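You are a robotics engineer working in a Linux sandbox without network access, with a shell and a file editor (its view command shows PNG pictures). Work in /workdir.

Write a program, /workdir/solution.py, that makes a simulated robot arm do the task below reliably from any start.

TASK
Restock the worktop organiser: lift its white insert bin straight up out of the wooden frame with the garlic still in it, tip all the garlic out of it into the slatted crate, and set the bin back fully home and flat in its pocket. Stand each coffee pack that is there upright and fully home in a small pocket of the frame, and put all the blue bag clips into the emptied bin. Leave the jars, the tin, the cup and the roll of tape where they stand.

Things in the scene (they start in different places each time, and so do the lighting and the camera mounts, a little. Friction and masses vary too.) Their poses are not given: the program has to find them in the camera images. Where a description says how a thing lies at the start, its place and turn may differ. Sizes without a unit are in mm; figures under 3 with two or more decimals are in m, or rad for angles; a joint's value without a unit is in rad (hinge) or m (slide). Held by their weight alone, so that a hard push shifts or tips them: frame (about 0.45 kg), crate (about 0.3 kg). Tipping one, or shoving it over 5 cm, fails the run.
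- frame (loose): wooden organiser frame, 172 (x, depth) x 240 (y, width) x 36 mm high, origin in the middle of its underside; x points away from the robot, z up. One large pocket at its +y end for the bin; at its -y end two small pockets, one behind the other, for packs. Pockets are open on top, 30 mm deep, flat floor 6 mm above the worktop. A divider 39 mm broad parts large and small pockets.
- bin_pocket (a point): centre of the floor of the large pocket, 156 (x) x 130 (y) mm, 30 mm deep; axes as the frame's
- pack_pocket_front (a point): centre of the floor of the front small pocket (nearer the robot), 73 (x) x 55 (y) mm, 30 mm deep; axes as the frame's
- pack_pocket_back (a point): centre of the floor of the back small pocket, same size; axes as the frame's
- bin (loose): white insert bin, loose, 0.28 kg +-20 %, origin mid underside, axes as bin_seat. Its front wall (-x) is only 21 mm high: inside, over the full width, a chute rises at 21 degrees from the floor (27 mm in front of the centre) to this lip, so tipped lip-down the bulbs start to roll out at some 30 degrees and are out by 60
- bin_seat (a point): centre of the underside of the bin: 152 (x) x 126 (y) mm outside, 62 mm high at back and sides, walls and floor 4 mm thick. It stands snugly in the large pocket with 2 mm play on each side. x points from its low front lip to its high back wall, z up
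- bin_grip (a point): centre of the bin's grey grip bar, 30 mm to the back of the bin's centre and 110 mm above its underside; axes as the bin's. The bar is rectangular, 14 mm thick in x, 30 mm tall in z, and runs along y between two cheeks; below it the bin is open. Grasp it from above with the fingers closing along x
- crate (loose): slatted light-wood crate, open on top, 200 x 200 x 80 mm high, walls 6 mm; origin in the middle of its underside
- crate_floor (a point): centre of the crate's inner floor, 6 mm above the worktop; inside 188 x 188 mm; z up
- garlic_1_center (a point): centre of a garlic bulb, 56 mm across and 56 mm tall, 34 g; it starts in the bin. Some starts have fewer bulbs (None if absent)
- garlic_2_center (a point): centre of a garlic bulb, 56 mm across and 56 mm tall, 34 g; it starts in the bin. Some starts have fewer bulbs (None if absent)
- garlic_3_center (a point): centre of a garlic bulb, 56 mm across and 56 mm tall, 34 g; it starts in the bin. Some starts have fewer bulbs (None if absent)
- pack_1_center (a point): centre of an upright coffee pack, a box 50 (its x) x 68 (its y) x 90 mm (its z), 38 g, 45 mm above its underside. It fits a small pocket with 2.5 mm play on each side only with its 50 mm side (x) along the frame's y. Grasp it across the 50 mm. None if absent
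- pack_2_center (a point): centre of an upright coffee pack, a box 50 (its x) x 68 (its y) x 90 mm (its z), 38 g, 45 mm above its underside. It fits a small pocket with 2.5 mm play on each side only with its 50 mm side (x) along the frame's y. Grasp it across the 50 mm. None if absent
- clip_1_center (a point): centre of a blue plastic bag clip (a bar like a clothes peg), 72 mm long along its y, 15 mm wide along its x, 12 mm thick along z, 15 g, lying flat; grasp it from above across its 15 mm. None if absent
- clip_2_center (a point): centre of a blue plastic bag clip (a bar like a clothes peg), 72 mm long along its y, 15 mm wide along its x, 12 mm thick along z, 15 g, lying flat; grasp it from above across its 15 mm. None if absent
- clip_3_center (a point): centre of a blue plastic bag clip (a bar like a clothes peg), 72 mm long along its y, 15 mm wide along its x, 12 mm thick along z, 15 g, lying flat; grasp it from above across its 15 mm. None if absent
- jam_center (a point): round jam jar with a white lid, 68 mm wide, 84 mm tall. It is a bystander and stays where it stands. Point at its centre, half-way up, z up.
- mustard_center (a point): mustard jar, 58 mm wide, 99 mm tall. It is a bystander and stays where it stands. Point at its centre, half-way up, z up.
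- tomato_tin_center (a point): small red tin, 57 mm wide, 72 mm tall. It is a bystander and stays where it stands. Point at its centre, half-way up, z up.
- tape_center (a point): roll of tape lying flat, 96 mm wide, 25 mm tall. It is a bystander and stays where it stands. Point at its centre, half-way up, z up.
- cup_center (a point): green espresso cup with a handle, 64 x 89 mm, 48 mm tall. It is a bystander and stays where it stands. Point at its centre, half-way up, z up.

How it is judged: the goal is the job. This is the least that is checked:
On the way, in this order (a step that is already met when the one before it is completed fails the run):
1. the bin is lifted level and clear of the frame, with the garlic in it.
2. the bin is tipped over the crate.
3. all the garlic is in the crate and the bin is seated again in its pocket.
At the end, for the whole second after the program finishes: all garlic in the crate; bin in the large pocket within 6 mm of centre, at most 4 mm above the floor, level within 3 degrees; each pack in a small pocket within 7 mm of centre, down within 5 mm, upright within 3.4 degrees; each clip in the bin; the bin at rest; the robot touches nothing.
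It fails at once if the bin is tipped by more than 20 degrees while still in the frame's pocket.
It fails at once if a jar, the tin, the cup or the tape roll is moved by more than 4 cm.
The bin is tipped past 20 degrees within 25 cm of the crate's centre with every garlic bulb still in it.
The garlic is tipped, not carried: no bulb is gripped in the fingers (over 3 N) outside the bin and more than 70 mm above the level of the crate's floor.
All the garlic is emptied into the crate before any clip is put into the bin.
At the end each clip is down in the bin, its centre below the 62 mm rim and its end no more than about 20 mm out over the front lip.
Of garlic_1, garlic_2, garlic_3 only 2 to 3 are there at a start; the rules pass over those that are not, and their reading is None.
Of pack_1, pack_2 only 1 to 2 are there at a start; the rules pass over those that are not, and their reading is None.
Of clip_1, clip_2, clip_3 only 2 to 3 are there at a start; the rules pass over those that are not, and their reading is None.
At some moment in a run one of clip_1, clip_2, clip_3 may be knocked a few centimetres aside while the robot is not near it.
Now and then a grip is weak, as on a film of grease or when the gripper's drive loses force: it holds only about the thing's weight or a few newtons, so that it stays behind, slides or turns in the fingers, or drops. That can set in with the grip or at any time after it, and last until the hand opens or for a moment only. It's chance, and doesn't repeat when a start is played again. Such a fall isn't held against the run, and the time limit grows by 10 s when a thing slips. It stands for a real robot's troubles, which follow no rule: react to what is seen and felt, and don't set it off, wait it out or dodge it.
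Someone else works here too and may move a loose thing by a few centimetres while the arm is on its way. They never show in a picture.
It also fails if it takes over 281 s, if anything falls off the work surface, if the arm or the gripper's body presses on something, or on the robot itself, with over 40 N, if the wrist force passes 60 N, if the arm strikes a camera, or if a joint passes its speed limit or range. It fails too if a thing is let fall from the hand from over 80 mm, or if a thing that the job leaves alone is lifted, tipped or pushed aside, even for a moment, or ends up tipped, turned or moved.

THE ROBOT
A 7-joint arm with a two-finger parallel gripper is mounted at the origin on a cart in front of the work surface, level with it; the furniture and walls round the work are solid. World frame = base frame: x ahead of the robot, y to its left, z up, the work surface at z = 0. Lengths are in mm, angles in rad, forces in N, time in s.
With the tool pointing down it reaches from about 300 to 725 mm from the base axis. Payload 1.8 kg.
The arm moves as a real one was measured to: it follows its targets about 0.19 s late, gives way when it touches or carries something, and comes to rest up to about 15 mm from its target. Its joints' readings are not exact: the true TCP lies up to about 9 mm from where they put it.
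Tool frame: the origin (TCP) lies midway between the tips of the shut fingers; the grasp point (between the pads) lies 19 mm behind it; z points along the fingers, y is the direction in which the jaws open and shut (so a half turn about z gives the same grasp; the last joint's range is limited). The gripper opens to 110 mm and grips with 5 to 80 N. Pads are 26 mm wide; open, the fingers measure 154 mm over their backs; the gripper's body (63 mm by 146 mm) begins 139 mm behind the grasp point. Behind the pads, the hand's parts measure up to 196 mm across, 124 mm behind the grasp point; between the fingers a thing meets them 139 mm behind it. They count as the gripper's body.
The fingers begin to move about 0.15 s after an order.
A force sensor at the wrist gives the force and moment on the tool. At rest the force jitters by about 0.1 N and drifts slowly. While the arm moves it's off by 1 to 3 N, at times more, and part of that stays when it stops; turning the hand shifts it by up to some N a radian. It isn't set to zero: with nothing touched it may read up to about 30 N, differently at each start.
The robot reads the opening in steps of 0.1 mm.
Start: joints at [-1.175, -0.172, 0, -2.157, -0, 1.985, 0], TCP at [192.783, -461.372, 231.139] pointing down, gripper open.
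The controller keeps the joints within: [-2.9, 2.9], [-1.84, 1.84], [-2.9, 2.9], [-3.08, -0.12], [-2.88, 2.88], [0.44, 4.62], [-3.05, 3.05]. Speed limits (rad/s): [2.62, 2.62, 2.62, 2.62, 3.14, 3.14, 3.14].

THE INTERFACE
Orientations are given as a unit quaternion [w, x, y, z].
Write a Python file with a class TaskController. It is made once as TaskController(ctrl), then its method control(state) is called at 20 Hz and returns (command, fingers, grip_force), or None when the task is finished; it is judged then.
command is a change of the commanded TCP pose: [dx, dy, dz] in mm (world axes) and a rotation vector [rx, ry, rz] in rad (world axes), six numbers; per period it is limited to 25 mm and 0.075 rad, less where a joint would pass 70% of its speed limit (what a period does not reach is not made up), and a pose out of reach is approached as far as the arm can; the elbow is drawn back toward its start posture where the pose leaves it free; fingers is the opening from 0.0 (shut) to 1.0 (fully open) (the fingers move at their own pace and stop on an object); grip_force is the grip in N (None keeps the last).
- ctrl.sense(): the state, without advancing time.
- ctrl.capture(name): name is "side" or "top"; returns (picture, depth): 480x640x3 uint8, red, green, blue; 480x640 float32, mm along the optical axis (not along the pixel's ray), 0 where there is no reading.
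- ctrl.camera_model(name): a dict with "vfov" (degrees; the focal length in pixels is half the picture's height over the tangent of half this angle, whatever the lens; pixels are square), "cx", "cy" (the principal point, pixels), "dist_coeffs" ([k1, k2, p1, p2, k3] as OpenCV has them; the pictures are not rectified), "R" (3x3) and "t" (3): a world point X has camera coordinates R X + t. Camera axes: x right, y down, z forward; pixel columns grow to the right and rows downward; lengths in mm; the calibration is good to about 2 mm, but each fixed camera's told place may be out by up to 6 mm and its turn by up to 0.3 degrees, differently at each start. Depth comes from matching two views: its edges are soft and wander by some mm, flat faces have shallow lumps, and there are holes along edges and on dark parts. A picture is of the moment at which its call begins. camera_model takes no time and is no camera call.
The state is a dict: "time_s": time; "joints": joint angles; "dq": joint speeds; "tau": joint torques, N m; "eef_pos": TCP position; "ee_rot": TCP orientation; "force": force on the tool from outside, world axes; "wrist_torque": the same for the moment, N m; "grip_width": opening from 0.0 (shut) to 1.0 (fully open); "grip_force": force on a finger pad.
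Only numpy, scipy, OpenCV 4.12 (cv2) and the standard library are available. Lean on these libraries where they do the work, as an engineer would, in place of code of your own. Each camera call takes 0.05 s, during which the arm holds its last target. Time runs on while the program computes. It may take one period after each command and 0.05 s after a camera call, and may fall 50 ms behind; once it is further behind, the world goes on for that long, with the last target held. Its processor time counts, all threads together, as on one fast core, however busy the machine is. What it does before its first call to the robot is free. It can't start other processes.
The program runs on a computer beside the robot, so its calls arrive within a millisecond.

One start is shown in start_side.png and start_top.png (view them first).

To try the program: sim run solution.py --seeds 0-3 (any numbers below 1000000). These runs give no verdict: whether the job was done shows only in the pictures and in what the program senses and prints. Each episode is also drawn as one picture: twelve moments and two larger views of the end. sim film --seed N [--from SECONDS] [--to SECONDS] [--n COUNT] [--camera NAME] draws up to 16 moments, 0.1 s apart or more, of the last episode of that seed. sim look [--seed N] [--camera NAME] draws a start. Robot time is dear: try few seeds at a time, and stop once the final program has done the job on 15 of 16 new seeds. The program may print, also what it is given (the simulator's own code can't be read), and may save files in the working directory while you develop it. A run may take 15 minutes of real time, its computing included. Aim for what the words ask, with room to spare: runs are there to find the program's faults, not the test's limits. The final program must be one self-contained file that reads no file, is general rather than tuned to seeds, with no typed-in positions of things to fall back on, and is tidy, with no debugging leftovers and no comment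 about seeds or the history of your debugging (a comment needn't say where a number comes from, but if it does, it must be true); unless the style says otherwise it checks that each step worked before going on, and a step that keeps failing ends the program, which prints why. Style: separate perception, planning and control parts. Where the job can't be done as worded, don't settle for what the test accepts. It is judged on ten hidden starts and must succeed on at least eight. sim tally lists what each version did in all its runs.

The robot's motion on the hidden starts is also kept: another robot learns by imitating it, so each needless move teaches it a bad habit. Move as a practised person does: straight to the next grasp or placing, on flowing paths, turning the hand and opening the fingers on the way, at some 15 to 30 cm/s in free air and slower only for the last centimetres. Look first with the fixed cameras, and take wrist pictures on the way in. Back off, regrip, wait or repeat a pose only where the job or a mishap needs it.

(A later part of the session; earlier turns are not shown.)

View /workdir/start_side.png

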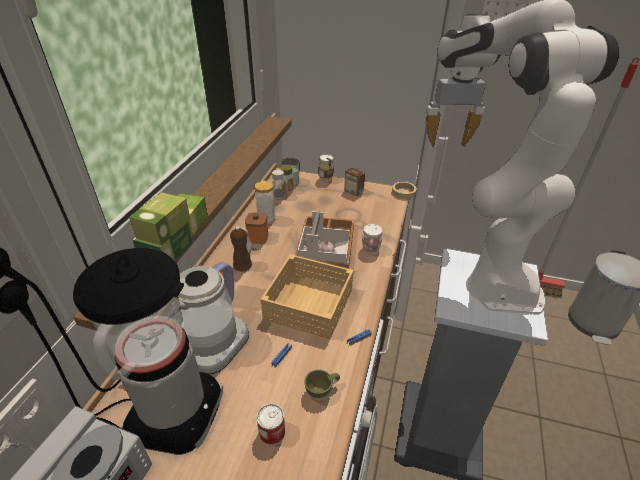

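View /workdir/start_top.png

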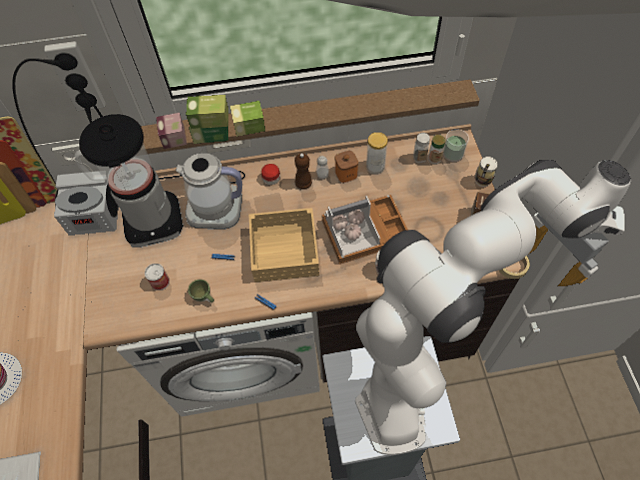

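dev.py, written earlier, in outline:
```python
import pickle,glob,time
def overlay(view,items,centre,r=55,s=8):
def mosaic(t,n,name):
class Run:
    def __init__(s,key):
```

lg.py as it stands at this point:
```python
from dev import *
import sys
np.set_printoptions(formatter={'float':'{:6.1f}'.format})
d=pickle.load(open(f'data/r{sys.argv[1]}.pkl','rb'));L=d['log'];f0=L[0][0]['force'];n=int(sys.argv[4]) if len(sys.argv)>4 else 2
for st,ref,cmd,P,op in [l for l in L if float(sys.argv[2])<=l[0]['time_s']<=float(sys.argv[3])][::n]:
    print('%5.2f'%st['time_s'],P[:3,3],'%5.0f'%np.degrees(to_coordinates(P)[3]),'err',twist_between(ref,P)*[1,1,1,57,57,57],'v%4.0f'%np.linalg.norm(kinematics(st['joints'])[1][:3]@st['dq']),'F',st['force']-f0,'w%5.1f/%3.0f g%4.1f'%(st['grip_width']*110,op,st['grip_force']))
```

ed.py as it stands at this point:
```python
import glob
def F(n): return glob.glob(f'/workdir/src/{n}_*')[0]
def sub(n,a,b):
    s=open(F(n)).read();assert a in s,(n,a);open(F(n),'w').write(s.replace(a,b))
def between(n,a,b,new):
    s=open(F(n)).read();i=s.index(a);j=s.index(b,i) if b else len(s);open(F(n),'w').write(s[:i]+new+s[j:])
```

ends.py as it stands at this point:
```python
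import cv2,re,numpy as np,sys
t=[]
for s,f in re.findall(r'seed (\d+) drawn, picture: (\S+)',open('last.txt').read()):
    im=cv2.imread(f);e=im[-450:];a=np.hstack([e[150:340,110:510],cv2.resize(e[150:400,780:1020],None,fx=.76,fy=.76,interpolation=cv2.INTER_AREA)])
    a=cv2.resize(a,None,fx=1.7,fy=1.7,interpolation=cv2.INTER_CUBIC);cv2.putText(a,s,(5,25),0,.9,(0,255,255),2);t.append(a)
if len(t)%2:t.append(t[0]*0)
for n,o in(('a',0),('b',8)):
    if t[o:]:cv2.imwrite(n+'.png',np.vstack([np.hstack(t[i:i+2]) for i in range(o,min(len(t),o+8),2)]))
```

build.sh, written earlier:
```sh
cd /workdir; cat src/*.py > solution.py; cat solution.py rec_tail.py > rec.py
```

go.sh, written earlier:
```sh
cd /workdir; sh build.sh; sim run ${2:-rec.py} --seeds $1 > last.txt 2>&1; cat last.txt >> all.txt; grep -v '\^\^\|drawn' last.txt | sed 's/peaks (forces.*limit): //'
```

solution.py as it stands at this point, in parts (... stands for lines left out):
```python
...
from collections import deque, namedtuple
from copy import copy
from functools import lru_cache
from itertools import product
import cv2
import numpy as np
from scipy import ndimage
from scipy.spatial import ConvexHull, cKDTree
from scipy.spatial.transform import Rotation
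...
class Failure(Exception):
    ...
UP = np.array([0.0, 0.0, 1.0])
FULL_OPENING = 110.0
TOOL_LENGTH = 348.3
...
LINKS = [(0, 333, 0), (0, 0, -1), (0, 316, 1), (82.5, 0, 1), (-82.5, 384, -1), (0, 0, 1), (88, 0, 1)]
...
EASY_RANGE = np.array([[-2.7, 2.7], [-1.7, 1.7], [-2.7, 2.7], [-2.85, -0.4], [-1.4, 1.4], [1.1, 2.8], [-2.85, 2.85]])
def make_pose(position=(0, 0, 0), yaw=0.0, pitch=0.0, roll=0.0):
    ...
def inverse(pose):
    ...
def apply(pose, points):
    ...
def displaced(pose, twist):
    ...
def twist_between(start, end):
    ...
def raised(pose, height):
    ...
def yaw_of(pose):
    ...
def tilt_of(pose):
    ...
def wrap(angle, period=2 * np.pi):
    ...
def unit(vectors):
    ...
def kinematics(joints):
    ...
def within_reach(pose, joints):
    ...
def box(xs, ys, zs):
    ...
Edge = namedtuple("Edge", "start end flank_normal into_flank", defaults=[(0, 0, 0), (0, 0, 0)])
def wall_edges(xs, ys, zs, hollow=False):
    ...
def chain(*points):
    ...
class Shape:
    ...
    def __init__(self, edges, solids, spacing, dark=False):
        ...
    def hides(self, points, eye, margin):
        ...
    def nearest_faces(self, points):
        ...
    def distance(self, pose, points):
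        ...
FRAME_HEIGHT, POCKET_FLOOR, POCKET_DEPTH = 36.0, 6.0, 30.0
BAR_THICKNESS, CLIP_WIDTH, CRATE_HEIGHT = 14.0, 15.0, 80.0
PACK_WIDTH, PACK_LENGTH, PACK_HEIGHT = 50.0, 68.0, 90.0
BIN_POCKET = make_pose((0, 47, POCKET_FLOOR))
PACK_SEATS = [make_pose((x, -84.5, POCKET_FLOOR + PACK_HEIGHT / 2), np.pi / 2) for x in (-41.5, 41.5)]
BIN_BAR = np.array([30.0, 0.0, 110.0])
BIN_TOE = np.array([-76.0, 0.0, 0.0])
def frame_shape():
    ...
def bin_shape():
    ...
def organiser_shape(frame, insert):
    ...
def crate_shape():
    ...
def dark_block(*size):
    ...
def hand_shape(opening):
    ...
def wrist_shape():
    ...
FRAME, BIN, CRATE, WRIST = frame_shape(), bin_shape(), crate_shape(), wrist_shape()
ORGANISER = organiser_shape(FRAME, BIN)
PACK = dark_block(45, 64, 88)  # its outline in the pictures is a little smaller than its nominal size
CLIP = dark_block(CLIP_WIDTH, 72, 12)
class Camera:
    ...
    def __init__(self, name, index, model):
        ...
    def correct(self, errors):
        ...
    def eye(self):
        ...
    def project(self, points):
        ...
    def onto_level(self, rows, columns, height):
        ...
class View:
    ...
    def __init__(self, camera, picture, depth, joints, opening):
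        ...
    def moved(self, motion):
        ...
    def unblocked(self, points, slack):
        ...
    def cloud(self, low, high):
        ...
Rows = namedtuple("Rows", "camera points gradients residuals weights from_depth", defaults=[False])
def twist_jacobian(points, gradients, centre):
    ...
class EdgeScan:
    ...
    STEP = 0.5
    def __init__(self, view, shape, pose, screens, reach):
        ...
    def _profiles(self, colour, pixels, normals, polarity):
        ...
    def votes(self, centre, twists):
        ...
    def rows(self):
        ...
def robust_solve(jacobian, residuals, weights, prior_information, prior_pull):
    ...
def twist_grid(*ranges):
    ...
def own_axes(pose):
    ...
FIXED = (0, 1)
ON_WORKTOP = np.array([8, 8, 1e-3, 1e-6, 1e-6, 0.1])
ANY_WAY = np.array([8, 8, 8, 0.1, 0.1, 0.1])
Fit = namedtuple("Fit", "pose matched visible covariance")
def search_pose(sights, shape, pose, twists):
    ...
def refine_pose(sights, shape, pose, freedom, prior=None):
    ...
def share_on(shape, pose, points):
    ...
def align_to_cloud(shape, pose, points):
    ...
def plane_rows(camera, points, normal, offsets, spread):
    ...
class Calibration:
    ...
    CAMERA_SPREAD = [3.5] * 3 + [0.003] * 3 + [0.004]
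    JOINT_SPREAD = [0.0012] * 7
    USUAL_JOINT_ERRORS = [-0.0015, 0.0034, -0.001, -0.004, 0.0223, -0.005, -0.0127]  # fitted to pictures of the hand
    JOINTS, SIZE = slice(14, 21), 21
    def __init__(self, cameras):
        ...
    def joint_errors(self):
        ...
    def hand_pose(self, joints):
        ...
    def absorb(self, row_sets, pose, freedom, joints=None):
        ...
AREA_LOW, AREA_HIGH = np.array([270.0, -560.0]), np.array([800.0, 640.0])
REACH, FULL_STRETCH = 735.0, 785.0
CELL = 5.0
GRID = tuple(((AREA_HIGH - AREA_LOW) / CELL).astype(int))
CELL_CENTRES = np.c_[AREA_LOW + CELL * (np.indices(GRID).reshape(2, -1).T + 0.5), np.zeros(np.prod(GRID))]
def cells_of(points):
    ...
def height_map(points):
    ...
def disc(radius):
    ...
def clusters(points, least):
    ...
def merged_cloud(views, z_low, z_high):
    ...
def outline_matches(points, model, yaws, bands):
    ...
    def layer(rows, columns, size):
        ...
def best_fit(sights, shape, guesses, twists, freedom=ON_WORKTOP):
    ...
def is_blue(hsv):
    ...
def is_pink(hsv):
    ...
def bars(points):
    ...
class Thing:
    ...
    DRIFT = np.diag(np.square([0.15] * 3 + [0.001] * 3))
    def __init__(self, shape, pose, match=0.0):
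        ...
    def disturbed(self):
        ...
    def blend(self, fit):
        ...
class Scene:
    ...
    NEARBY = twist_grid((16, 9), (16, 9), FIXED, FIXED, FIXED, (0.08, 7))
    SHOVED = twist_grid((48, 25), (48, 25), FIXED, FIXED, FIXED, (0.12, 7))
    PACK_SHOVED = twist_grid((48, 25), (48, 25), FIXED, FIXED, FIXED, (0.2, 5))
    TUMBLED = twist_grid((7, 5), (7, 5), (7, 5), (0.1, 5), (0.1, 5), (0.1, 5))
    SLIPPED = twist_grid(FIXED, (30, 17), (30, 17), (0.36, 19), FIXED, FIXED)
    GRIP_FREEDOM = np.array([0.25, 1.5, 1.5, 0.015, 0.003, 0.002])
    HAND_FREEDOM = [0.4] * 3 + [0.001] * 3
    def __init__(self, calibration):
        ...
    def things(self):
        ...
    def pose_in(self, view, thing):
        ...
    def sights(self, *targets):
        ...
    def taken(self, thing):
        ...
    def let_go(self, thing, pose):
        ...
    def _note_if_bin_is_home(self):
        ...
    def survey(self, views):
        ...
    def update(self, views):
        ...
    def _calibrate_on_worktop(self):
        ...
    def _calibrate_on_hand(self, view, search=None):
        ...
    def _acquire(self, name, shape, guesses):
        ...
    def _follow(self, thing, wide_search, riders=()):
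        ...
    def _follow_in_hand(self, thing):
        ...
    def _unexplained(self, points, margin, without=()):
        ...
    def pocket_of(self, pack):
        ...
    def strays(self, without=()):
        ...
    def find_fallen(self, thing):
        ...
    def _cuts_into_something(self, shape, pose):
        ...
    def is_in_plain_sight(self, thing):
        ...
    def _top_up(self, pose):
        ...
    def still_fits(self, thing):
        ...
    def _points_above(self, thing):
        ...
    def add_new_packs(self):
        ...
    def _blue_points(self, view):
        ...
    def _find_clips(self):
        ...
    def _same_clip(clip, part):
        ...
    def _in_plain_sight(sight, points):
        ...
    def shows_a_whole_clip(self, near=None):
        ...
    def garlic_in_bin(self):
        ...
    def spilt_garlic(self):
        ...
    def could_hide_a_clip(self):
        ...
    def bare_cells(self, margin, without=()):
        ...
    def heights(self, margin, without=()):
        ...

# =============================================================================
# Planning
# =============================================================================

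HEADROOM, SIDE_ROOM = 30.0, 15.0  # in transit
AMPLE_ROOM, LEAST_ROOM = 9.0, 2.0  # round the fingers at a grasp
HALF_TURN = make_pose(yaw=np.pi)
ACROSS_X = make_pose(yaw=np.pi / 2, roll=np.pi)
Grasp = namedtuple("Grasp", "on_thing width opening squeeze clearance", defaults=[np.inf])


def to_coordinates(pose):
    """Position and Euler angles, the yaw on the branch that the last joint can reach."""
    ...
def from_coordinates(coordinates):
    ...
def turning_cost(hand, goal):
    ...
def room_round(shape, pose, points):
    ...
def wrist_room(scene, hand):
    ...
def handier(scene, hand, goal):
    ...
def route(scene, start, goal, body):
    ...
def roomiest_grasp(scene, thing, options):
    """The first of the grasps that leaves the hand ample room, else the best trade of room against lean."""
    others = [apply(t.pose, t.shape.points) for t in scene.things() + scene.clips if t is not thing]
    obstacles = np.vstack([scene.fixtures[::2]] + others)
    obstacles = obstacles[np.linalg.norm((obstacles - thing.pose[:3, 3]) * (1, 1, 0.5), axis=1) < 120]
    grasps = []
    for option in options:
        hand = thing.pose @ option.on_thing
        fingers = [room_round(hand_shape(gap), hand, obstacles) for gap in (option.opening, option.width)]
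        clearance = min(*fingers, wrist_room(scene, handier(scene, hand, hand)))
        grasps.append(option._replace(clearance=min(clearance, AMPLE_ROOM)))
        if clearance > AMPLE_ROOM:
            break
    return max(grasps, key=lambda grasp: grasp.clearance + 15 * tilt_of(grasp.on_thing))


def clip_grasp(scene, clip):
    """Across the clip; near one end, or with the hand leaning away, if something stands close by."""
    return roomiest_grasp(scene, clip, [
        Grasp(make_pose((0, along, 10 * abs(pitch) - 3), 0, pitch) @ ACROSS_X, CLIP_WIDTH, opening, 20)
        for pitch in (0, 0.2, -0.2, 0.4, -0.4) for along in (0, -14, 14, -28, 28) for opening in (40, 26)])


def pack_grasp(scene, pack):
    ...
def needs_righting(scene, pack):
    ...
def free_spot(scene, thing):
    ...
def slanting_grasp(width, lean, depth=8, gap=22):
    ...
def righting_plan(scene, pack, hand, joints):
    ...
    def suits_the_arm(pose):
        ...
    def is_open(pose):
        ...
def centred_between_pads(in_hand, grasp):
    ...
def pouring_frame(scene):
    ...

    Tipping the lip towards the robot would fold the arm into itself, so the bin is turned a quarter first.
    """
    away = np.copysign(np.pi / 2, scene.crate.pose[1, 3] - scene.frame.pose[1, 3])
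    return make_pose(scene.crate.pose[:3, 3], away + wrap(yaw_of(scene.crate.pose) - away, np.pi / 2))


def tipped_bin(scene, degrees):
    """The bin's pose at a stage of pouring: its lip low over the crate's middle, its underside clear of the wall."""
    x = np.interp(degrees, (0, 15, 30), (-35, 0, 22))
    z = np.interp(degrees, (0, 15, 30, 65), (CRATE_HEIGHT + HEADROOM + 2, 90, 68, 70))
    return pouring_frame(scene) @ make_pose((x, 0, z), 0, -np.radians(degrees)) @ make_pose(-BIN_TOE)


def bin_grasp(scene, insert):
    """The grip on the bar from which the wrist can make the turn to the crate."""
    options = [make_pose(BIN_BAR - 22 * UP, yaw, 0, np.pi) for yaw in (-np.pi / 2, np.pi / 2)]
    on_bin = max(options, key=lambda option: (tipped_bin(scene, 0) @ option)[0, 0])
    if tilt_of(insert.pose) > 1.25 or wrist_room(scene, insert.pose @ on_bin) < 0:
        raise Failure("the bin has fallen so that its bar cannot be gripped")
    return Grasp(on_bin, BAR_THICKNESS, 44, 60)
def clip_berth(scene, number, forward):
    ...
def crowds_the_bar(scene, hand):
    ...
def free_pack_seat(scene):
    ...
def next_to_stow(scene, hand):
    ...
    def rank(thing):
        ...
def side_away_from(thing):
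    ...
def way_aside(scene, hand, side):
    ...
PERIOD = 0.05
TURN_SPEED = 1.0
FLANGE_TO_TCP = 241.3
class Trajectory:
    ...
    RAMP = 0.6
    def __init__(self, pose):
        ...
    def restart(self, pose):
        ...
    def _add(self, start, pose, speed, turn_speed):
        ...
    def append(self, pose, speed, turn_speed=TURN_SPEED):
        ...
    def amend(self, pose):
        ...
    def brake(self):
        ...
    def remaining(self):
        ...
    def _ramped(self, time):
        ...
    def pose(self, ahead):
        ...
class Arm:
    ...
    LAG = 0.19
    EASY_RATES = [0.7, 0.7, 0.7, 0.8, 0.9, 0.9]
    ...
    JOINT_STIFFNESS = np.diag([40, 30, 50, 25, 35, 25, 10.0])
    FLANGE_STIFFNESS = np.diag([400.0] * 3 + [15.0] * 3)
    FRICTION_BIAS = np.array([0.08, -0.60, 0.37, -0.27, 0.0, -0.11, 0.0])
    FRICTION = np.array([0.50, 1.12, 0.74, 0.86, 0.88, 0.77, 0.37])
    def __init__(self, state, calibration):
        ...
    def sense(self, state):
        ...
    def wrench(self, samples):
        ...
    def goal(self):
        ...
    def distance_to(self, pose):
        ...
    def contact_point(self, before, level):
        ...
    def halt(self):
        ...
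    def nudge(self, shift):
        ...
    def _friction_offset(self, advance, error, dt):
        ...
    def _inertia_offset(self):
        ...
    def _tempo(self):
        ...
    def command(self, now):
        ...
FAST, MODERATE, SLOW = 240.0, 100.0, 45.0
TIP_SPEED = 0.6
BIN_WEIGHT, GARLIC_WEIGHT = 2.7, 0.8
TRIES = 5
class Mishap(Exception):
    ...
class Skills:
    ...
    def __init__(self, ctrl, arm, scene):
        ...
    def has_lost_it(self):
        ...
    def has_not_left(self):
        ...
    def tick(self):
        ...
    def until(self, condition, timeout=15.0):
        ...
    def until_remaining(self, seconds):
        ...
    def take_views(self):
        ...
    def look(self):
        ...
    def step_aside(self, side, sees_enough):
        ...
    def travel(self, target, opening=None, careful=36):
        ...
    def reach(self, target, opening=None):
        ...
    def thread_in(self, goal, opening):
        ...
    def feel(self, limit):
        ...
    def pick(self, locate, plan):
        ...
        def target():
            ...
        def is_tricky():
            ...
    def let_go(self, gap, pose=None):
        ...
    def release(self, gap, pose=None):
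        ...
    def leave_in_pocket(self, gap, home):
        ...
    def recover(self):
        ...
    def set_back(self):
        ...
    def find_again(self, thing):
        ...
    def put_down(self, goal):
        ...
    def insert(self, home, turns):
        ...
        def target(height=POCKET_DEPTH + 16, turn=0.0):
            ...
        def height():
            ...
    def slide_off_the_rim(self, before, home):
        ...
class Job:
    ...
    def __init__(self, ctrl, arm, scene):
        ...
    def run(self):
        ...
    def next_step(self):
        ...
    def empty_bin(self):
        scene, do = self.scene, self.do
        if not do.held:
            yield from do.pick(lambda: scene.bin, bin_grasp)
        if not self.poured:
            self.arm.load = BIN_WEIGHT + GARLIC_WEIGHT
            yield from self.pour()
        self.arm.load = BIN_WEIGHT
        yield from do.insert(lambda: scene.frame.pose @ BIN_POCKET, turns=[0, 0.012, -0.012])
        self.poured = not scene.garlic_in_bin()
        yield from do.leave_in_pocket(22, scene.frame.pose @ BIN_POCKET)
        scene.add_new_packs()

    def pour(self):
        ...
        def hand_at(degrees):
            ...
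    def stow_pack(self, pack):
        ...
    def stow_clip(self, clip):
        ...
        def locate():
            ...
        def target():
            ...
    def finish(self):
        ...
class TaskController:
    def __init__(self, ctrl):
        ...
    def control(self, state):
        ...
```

```bash
cd /workdir && sim tally | head -16 | cut -c1-250; sim --help 2>&1 | head -30; sh go.sh 52 | grep -v 'bin w'; python - <<'E'
from dev import *
r=Run('16216');T=[];C=np.array([490,430,20.])
for k in range(len(r.times)):
  if 19<r.times[k]<24 or 42<r.times[k]<53:
    sc=r.scene(k)
    for v in sc.views: T+=[overlay(v,[(CLIP,c.pose) for c in sc.clips],C,30,5)];cv2.putText(T[-1],'%.1f'%r.times[k],(5,20),0,.7,(0,255,255),2)
mosaic(T[:24],6,'a.png')
E
sim tally | tail -2 | cut -c1-250
```

View /workdir/a.png

```text
versions 1-12: 67 runs
version 13, inj.py: 8 runs, on seeds 30,32-33,37-41; peak wrist force 12 N, highest fall 125 mm, largest shift of a thing to be left alone 2 mm
version 14, inj.py: 6 runs, on seeds 33,40-44; peak wrist force 19 N, highest fall 96 mm, largest shift of a thing to be left alone 0 mm
version 15, inj.py: 3 runs, on seeds 33,42,44; peak wrist force 12 N, highest fall 750 mm, largest shift of a thing to be left alone 0 mm
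version 16, inj.py: 8 runs, on seeds 45-52; peak wrist force 8 N, highest fall 116 mm, largest shift of a thing to be left alone 16 mm
version 17, rec.py: 1 runs, on seeds 52; peak wrist force 9 N, highest fall 110 mm, largest shift of a thing to be left alone 7 mm
version 18, inj.py: 8 runs, on seeds 53-60; peak wrist force 11 N, highest fall 111 mm, largest shift of a thing to be left alone 0 mm
version 19, rec.py: 8 runs, on seeds 53,55-56,59-63; peak wrist force 9 N, highest fall 89 mm, largest shift of a thing to be left alone 0 mm
version 20, rec.py: 12 runs, on seeds 55,64-74; peak wrist force 12 N, highest fall 117 mm, largest shift of a thing to be left alone 4 mm
version 21, rec.py: 3 runs, on seeds 52,65,72; peak wrist force 8 N, highest fall 107 mm, largest shift of a thing to be left alone 8 mm
version 22, rec.py: 12 runs, on seeds 75-86; peak wrist force 10 N, highest fall 102 mm, largest shift of a thing to be left alone 0 mm
version 23, rec.py: 8 runs, on seeds 65,75,87-92; peak wrist force 9 N, highest fall 98 mm, largest shift of a thing to be left alone 0 mm
version 24, rec.py: 12 runs, on seeds 65,93-103; peak wrist force 10 N, highest fall 100 mm, largest shift of a thing to be left alone 0 mm
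The program as it stands hasn't run.
usage: sim [-h] {run,look,film,tally} ...

positional arguments:
  {run,look,film,tally}

options:
  -h, --help            show this help message and exit
seed 52: ran (55.03 s, 0.92 s of it while the program computed)
  {'wrist_N': 8.07, 'joint_speed': 0.54}; upsets: ['clip_1 knocked at 20.8 s']
  printed:
      18.6 got pack w47.8 at [384.2 260.8  58.9] frame [ 517.  -232.5] rel [-229.3  456.7   45. ] m0.83
      24.3 put pack w47.8 at [ 461.1 -306.3   65. ] frame [ 516.9 -232.4] rel [-41.5 -84.5  51. ] m0.83
      27.6 got clip w12.6 at [ 356.5 -245.1    2.5] frame [ 516.7 -232.2] rel [-155.3  -45.3    6. ] m1.00
      30.6 put clip w12.6 at [ 497.9 -197.9   26.3] frame [ 516.6 -232.2] rel [-25.4  29.9  29.9] m1.00
      35.7 got clip w12.7 at [361.8 443.    1.9] frame [ 516.6 -232.3] rel [-286.3  631.6    6. ] m1.00
      40.5 put clip w10.7 at [ 504.8 -163.    26. ] frame [ 516.5 -232.4] rel [-25.   65.7  30.1] m1.00
      46.8 got clip w11.7 at [466.8 418.8   2.4] frame [ 516.5 -232.3] rel [-175.2  601.7    6. ] m1.00
      51.7 put clip w11.7 at [ 475.4 -174.    26.1] frame [ 516.6 -232.4] rel [-25.   49.1  29.5] m1.00
    Done: 1 pack(s) and 3 clips put away
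    key 16216
1 run
version 24, rec.py: 13 runs, on seeds 52,65,93-103; peak wrist force 10 N, highest fall 122 mm, largest shift of a thing to be left alone 8 mm
The program as it stands hasn't run.
```

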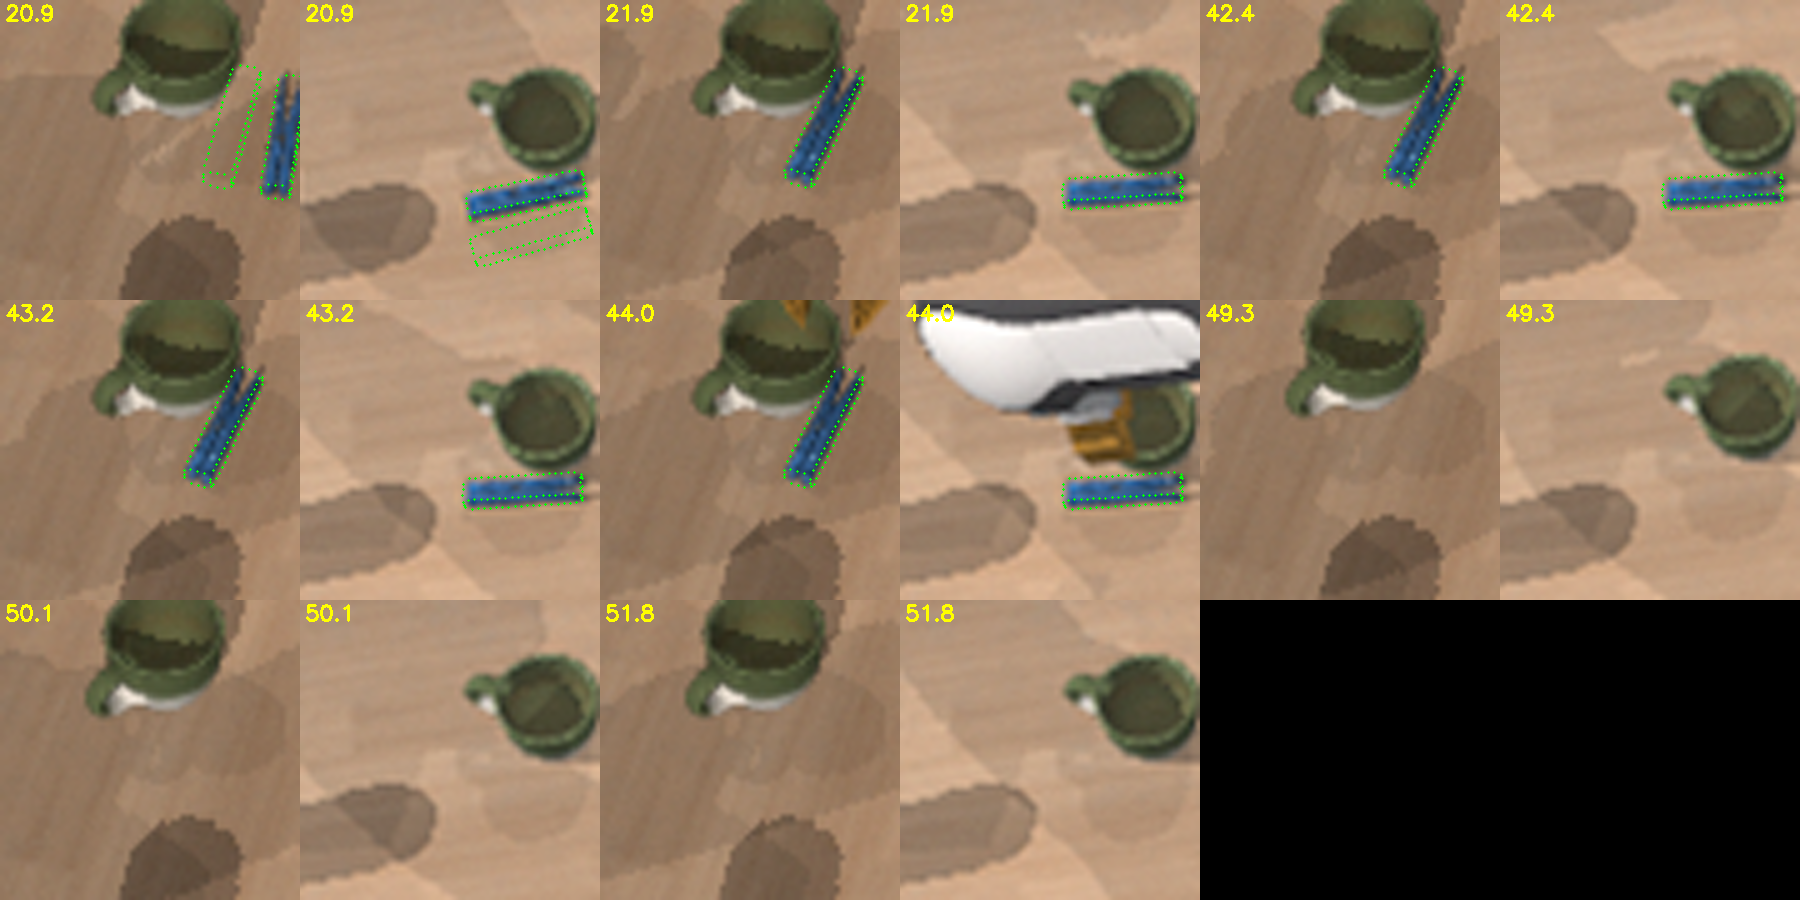

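```bash
cd /workdir && python lg.py 16216 45.2 48 2; cat > pour.py <<'E'
import sys,subprocess
s=open('solution.py').read()
s=s.replace("        self.arm.load = BIN_WEIGHT\n","        raise Failure('poured')\n")
for a,b in zip(sys.argv[2::2],sys.argv[3::2]):
    assert a in s,a;s=s.replace(a,b)
open('p.py','w').write(s+'\n#'+sys.argv[1])
subprocess.run(f"sim run p.py --seeds {sys.argv[1]} > last.txt; grep -c 'Stopped: poured' last.txt; sim tally | tail -2 | head -1",shell=True)
E
python pour.py 52; sed -n 1,12p last.txt
```

```text
45.23 [ 467.5  418.7   57.2]   -97 err [   0.5   -1.2   -0.3   -0.1    0.0   -0.3] v   2 F [  -0.5    0.3    0.1] w 26.0/ 26 g 0.0
45.33 [ 467.3  418.5   56.4]   -97 err [   0.3   -1.4    0.6   -0.1    0.1   -0.2] v  14 F [  -0.3    0.3    0.0] w 26.0/ 26 g 0.0
45.43 [ 467.7  418.9   54.4]   -97 err [   0.6   -1.0    1.7   -0.1    0.1   -0.2] v  27 F [  -0.3    0.3   -0.1] w 26.0/ 26 g 0.0
45.53 [ 467.9  419.2   50.8]   -97 err [   0.9   -0.7    2.6   -0.0    0.0   -0.2] v  46 F [  -0.0    0.2    0.2] w 26.0/ 26 g 0.0
45.63 [ 467.5  418.9   45.5]   -97 err [   0.5   -1.0    2.7   -0.0    0.0   -0.2] v  58 F [  -0.4    0.6    0.6] w 26.0/ 26 g 0.0
45.73 [ 467.0  418.5   39.4]   -97 err [  -0.1   -1.4    2.5   -0.1    0.0   -0.1] v  60 F [  -0.2    0.4    0.3] w 26.0/ 26 g 0.0
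45.83 [ 466.7  418.2   33.4]   -97 err [  -0.4   -1.7    2.3   -0.1    0.1   -0.1] v  61 F [  -0.1    0.5    0.3] w 26.0/ 26 g 0.0
45.93 [ 466.6  418.1   27.4]   -97 err [  -0.5   -1.8    2.2   -0.1    0.1   -0.1] v  60 F [  -0.5    0.1    0.2] w 26.0/ 26 g 0.0
46.03 [ 466.6  418.2   21.6]   -97 err [  -0.5   -1.8    2.2   -0.1    0.1   -0.1] v  57 F [  -0.2    0.5   -0.1] w 26.0/ 26 g 0.1
46.13 [ 466.7  418.5   16.1]   -97 err [  -0.4   -1.4    2.4   -0.0    0.1   -0.1] v  51 F [  -0.8    0.9   -0.2] w 26.0/ 26 g 0.1
46.23 [ 466.7  418.8   11.4]   -97 err [  -0.3   -1.1    2.3   -0.0    0.1   -0.1] v  42 F [  -0.3    0.6    0.0] w 26.0/ 26 g 0.1
46.33 [ 466.7  418.8    7.4]   -97 err [  -0.4   -1.1    1.7   -0.0    0.1   -0.1] v  33 F [  -0.3    0.9    0.2] w 26.0/ 26 g 0.1
46.43 [ 466.7  418.8    4.6]   -97 err [  -0.4   -1.1    0.8   -0.0    0.1   -0.1] v  22 F [  -0.2    0.7    0.1] w 26.0/ 26 g 0.1
46.53 [ 466.7  418.8    3.1]   -97 err [  -0.4   -1.1    0.0   -0.0    0.1   -0.1] v   9 F [  -0.5    0.2    0.2] w 26.0/  0 g 0.1
46.63 [ 466.7  418.8    2.6]   -97 err [  -0.4   -1.1   -0.4   -0.0    0.1   -0.1] v   2 F [  -0.2    0.5    0.1] w 26.0/  0 g 0.1
46.73 [ 466.8  418.8    2.5]   -97 err [  -0.3   -1.1   -0.5   -0.0    0.1   -0.1] v   1 F [  -0.3    0.4    0.1] w 17.0/  0 g 0.0
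46.83 [ 466.8  418.8    2.4]   -97 err [  -0.3   -1.1   -0.6   -0.0    0.1   -0.1] v   1 F [  -0.5    0.2    1.1] w 11.7/  0 g20.0
46.93 [ 466.8  418.9    2.4]   -97 err [  -0.2   -1.0   -0.6   -0.0    0.1   -0.1] v   2 F [  -0.6    0.1    0.6] w 11.7/  0 g20.0
47.03 [ 466.9  419.0    2.5]   -97 err [  -0.1   -1.0   -0.6   -0.0    0.1   -0.1] v   3 F [  -0.6    0.2   -0.2] w 11.7/  0 g20.0
47.13 [ 467.2  419.4    2.8]   -97 err [   0.1   -0.5   -1.5    0.0    0.1   -0.1] v  14 F [  -0.7    0.2   -0.6] w 11.7/  0 g20.0
47.23 [ 467.3  419.8    4.8]   -97 err [   0.2   -0.1   -3.5    0.0    0.1   -0.1] v  35 F [  -0.9    0.6   -1.0] w 11.7/  0 g20.0
47.33 [ 467.3  419.8   10.1]   -97 err [   0.2   -0.1   -5.6   -0.1    0.2   -0.0] v  73 F [  -0.9    0.8   -0.8] w 11.7/  0 g20.0
47.43 [ 467.5  420.0   19.2]   -97 err [   0.5    0.1   -7.2   -0.1    0.2   -0.0] v 110 F [  -0.4    0.2   -0.5] w 11.7/  0 g20.0
47.53 [ 467.8  420.1   31.3]   -97 err [   0.8    0.4   -8.1   -0.1    0.2   -0.0] v 130 F [  -0.3    0.7   -0.3] w 11.7/  0 g20.0
47.63 [ 468.1  418.4   44.4]   -96 err [   1.0    1.0   -8.0   -0.1    0.2   -0.1] v 136 F [  -1.4    1.0    0.0] w 11.7/  0 g20.0
47.73 [ 469.4  413.4   56.8]   -96 err [   2.2    3.1   -6.7   -0.0    0.0   -0.2] v 137 F [  -0.5    1.8    0.3] w 11.7/  0 g20.0
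47.83 [ 471.2  403.7   66.9]   -94 err [   3.8    6.1   -5.4   -0.0   -0.1   -0.6] v 152 F [  -0.4    1.7   -0.2] w 11.7/  0 g20.0
47.93 [ 473.2  388.8   74.2]   -92 err [   5.7    9.5   -4.6    0.1   -0.2   -1.0] v 192 F [  -0.6    1.8   -0.1] w 11.7/  0 g20.0
1
version 25, p.py: 1 runs, on seeds 52; peak wrist force 4 N, highest fall 122 mm, largest shift of a thing to be left alone 0 mm
seed 52: ran (10.82 s, 0.42 s of it while the program computed)
  peaks (forces smoothed over 0.04 s; joint_speed as a share of its limit): {'wrist_N': 3.84, 'joint_speed': 0.28}
  printed:
    Stopped: poured
seed 52 drawn, picture: /workdir/pics/film_158_52.png
1 run
```

```bash
cd /workdir && cat > t10.py <<'E'
from dev import *
r=Run('16216');s0=r.scene(0);cal=Calibration(r.cams);[c.correct(np.zeros(7)) for c in r.cams];sv=Scene(cal);sv.survey(s0.views)
sc=r.scene(np.searchsorted(r.times,43));sc.fixtures,sc.tall_fixtures=sv.fixtures,sv.tall_fixtures;c=sc.clips[0];g=clip_grasp(sc,c);H=c.pose@g.on_thing;print(g,H)
T=[]
for P in sc.fixtures,merged_cloud(sc.views,8,100)[0]:
  L=apply(inverse(H),P);L=L[np.linalg.norm(L,axis=1)<120]
  for a,b in (1,2),(1,0):
    im=np.full((800,800,3),255,np.uint8)
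    for Q,col in (L,(0,120,0)),(hand_shape(g.opening).points,(0,0,255)):
        for p in Q: cv2.circle(im,(int(400+4*p[a]),int(500+4*p[b])),2,col,-1)
    T.append(im)
mosaic(T,2,'a.png')
E
python t10.py
X="x = np.interp(degrees, (0, 15, 30), (-35, 0, 22))"; Z="(0, 15, 30, 65), (CRATE_HEIGHT + HEADROOM + 2, 90, 68, 70)"
python pour.py 52 "$X" "x = np.interp(degrees, (0, 15, 30, 42, 66), (-45, -35, -8, 5, 22))" "$Z" "(0, 15, 30, 42, 54, 66), (112, 68, 42, 36, 46, 66)"; sim film --seed 52 --from 7.6 --to 10.6 --n 16 --camera top
```

View /workdir/a.png

```text
Grasp(on_thing=array([[ 0.,  1.,  0.,  0.],
       [ 1., -0., -0., 28.],
       [ 0.,  0., -1., -3.],
       [ 0.,  0.,  0.,  1.]]), width=15.0, opening=26, squeeze=20, clearance=np.float64(1.4280033261786684)) [[  0.12   0.99   0.   467.09]
 [  0.99  -0.12  -0.   419.83]
 [  0.     0.    -1.     3.  ]
 [  0.     0.     0.     1.  ]]
1
version 26, p.py: 1 runs, on seeds 52; peak wrist force 4 N, highest fall 45 mm, largest shift of a thing to be left alone 0 mm
picture: /workdir/pics/part_3_52.png
```

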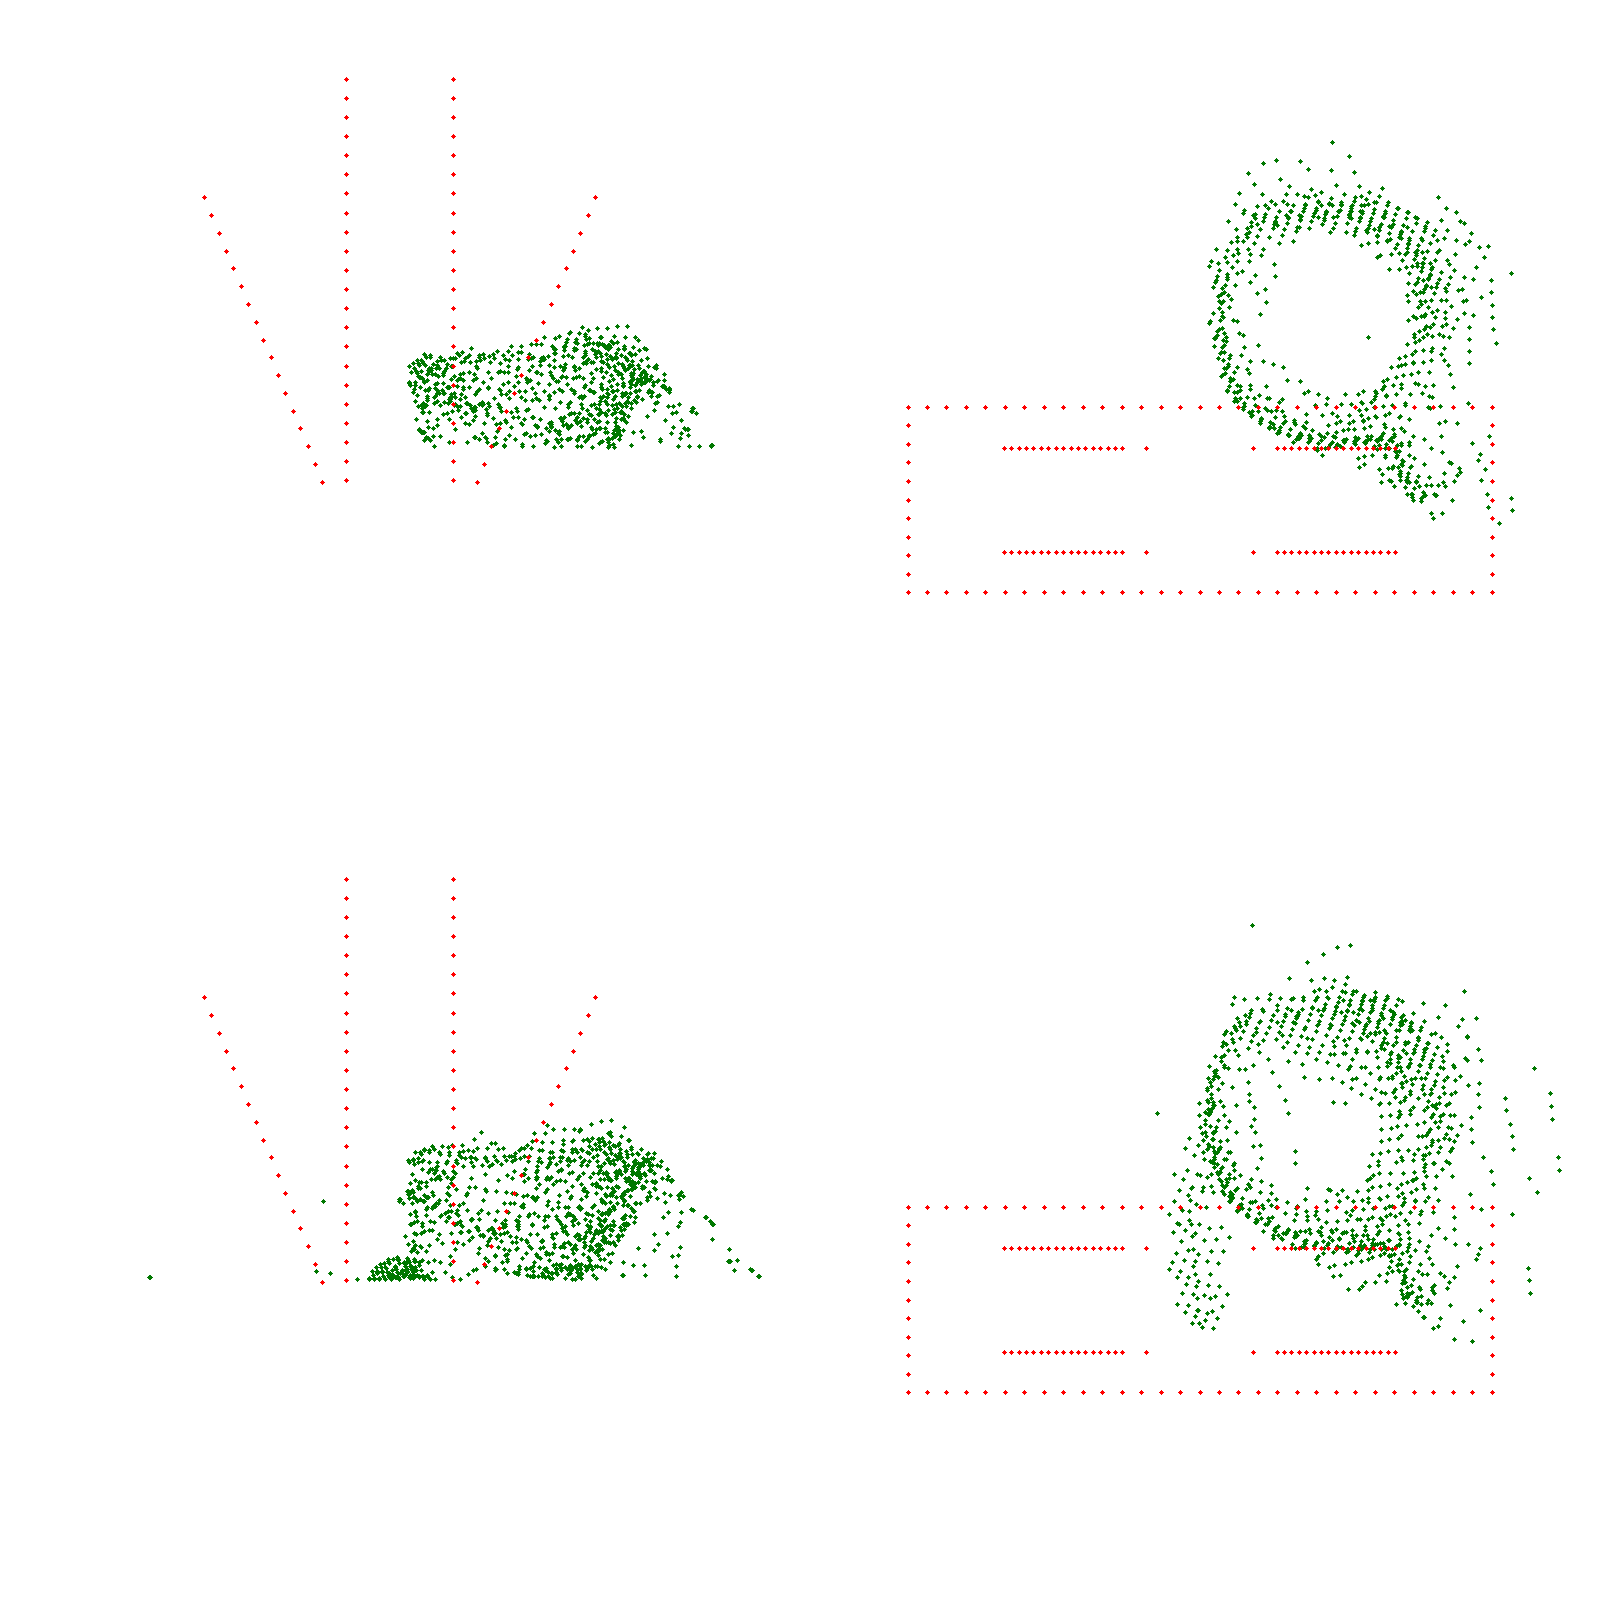

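```bash
cd /workdir && python - <<'E'
from ed import *
between(4,"def tipped_bin","    return pouring_frame",'''def tipped_bin(scene, degrees):
    """The bin's pose at a stage of pouring.

    The lip dips into the crate so that the bulbs hardly fall, then draws back and up to leave them room.
    """
    stages = 0, 15, 30, 42, 54, 66
    x = np.interp(degrees, stages, (-45, -35, -8, 5, 14, 22))
    z = np.interp(degrees, stages, (CRATE_HEIGHT + HEADROOM + 2, 68, 42, 36, 46, 66))
''')
sub(4,'''    others = [apply(t.pose, t.shape.points) for t in scene.things() + scene.clips if t is not thing]
    obstacles = np.vstack([scene.fixtures[::2]] + others)
    obstacles = obstacles[np.linalg.norm((obstacles - thing.pose[:3, 3]) * (1, 1, 0.5), axis=1) < 120]
''','''    known = np.vstack([apply(t.pose, t.shape.points) for t in scene.things() + scene.clips if t is not thing])
    obstacles = [(points[np.linalg.norm((points - thing.pose[:3, 3]) * (1, 1, 0.5), axis=1) < 120], blur)
                 for points, blur in ((known, 0), (scene.fixtures[::2] + DEPTH_BLUR * UP, DEPTH_BLUR))]
''')
sub(4,"""        fingers = [room_round(hand_shape(gap), hand, obstacles) for gap in (option.opening, option.width)]
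""","""        fingers = [room_round(hand_shape(gap), hand, points) - blur
                   for gap in (option.opening, option.width) for points, blur in obstacles]
""")
sub(4,"HALF_TURN = make","DEPTH_BLUR = 4.0  # by which depth pictures understate a rim\nHALF_TURN = make")
sub(4,"""        for pitch in (0, 0.2, -0.2, 0.4, -0.4) for along in (0, -14, 14, -28, 28) for opening in (40, 26)])""",
"""        for pitch in (0, 0.2, -0.2, 0.4, -0.4) for along in (0, -14, 14, -27, 27, -38, 38)
        for opening in ((26,) if pitch else (40, 26))])""")
E
sh build.sh; python t10.py; python pour.py 54,59,65,76,104-115; grep -o "wrist_N.*" last.txt; python ends.py
```

View /workdir/a.png

```text
Grasp(on_thing=array([[ 0.,  1.,  0.,  0.],
       [ 1., -0., -0., 38.],
       [ 0.,  0., -1., -3.],
       [ 0.,  0.,  0.,  1.]]), width=15.0, opening=26, squeeze=20, clearance=np.float64(6.201524794321074)) [[  0.12   0.99   0.   468.24]
 [  0.99  -0.12  -0.   429.76]
 [  0.     0.    -1.     3.  ]
 [  0.     0.     0.     1.  ]]
16
version 27, p.py: 16 runs, on seeds 54,59,65,76,104-115; peak wrist force 5 N, highest fall 62 mm, largest shift of a thing to be left alone 0 mm
wrist_N': 4.74, 'joint_speed': 0.28}; upsets: ['crate was moved 30 mm at 7.5 s']
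wrist_N': 4.25, 'joint_speed': 0.26}; upsets: ['crate was moved 15 mm at 7.9 s']
wrist_N': 4.36, 'joint_speed': 0.29}; upsets: ['crate was moved 23 mm at 7.8 s']
wrist_N': 3.48, 'joint_speed': 0.32}; upsets: ['crate was moved 20 mm at 8.5 s']
wrist_N': 4.12, 'joint_speed': 0.26}
wrist_N': 3.8, 'joint_speed': 0.24}; upsets: ['crate was moved 29 mm at 8.3 s']
wrist_N': 4.23, 'joint_speed': 0.26}
wrist_N': 4.04, 'joint_speed': 0.29}
wrist_N': 4.92, 'joint_speed': 0.3}; upsets: ['crate was moved 27 mm at 2.8 s']
wrist_N': 4.36, 'joint_speed': 0.26}
wrist_N': 3.82, 'joint_speed': 0.27}
wrist_N': 4.59, 'joint_speed': 0.26}
wrist_N': 4.0, 'joint_speed': 0.26}
wrist_N': 3.98, 'joint_speed': 0.23}
wrist_N': 3.57, 'joint_speed': 0.28}; upsets: ['clip_1 knocked at 8.9 s']
wrist_N': 4.28, 'joint_speed': 0.27}
```

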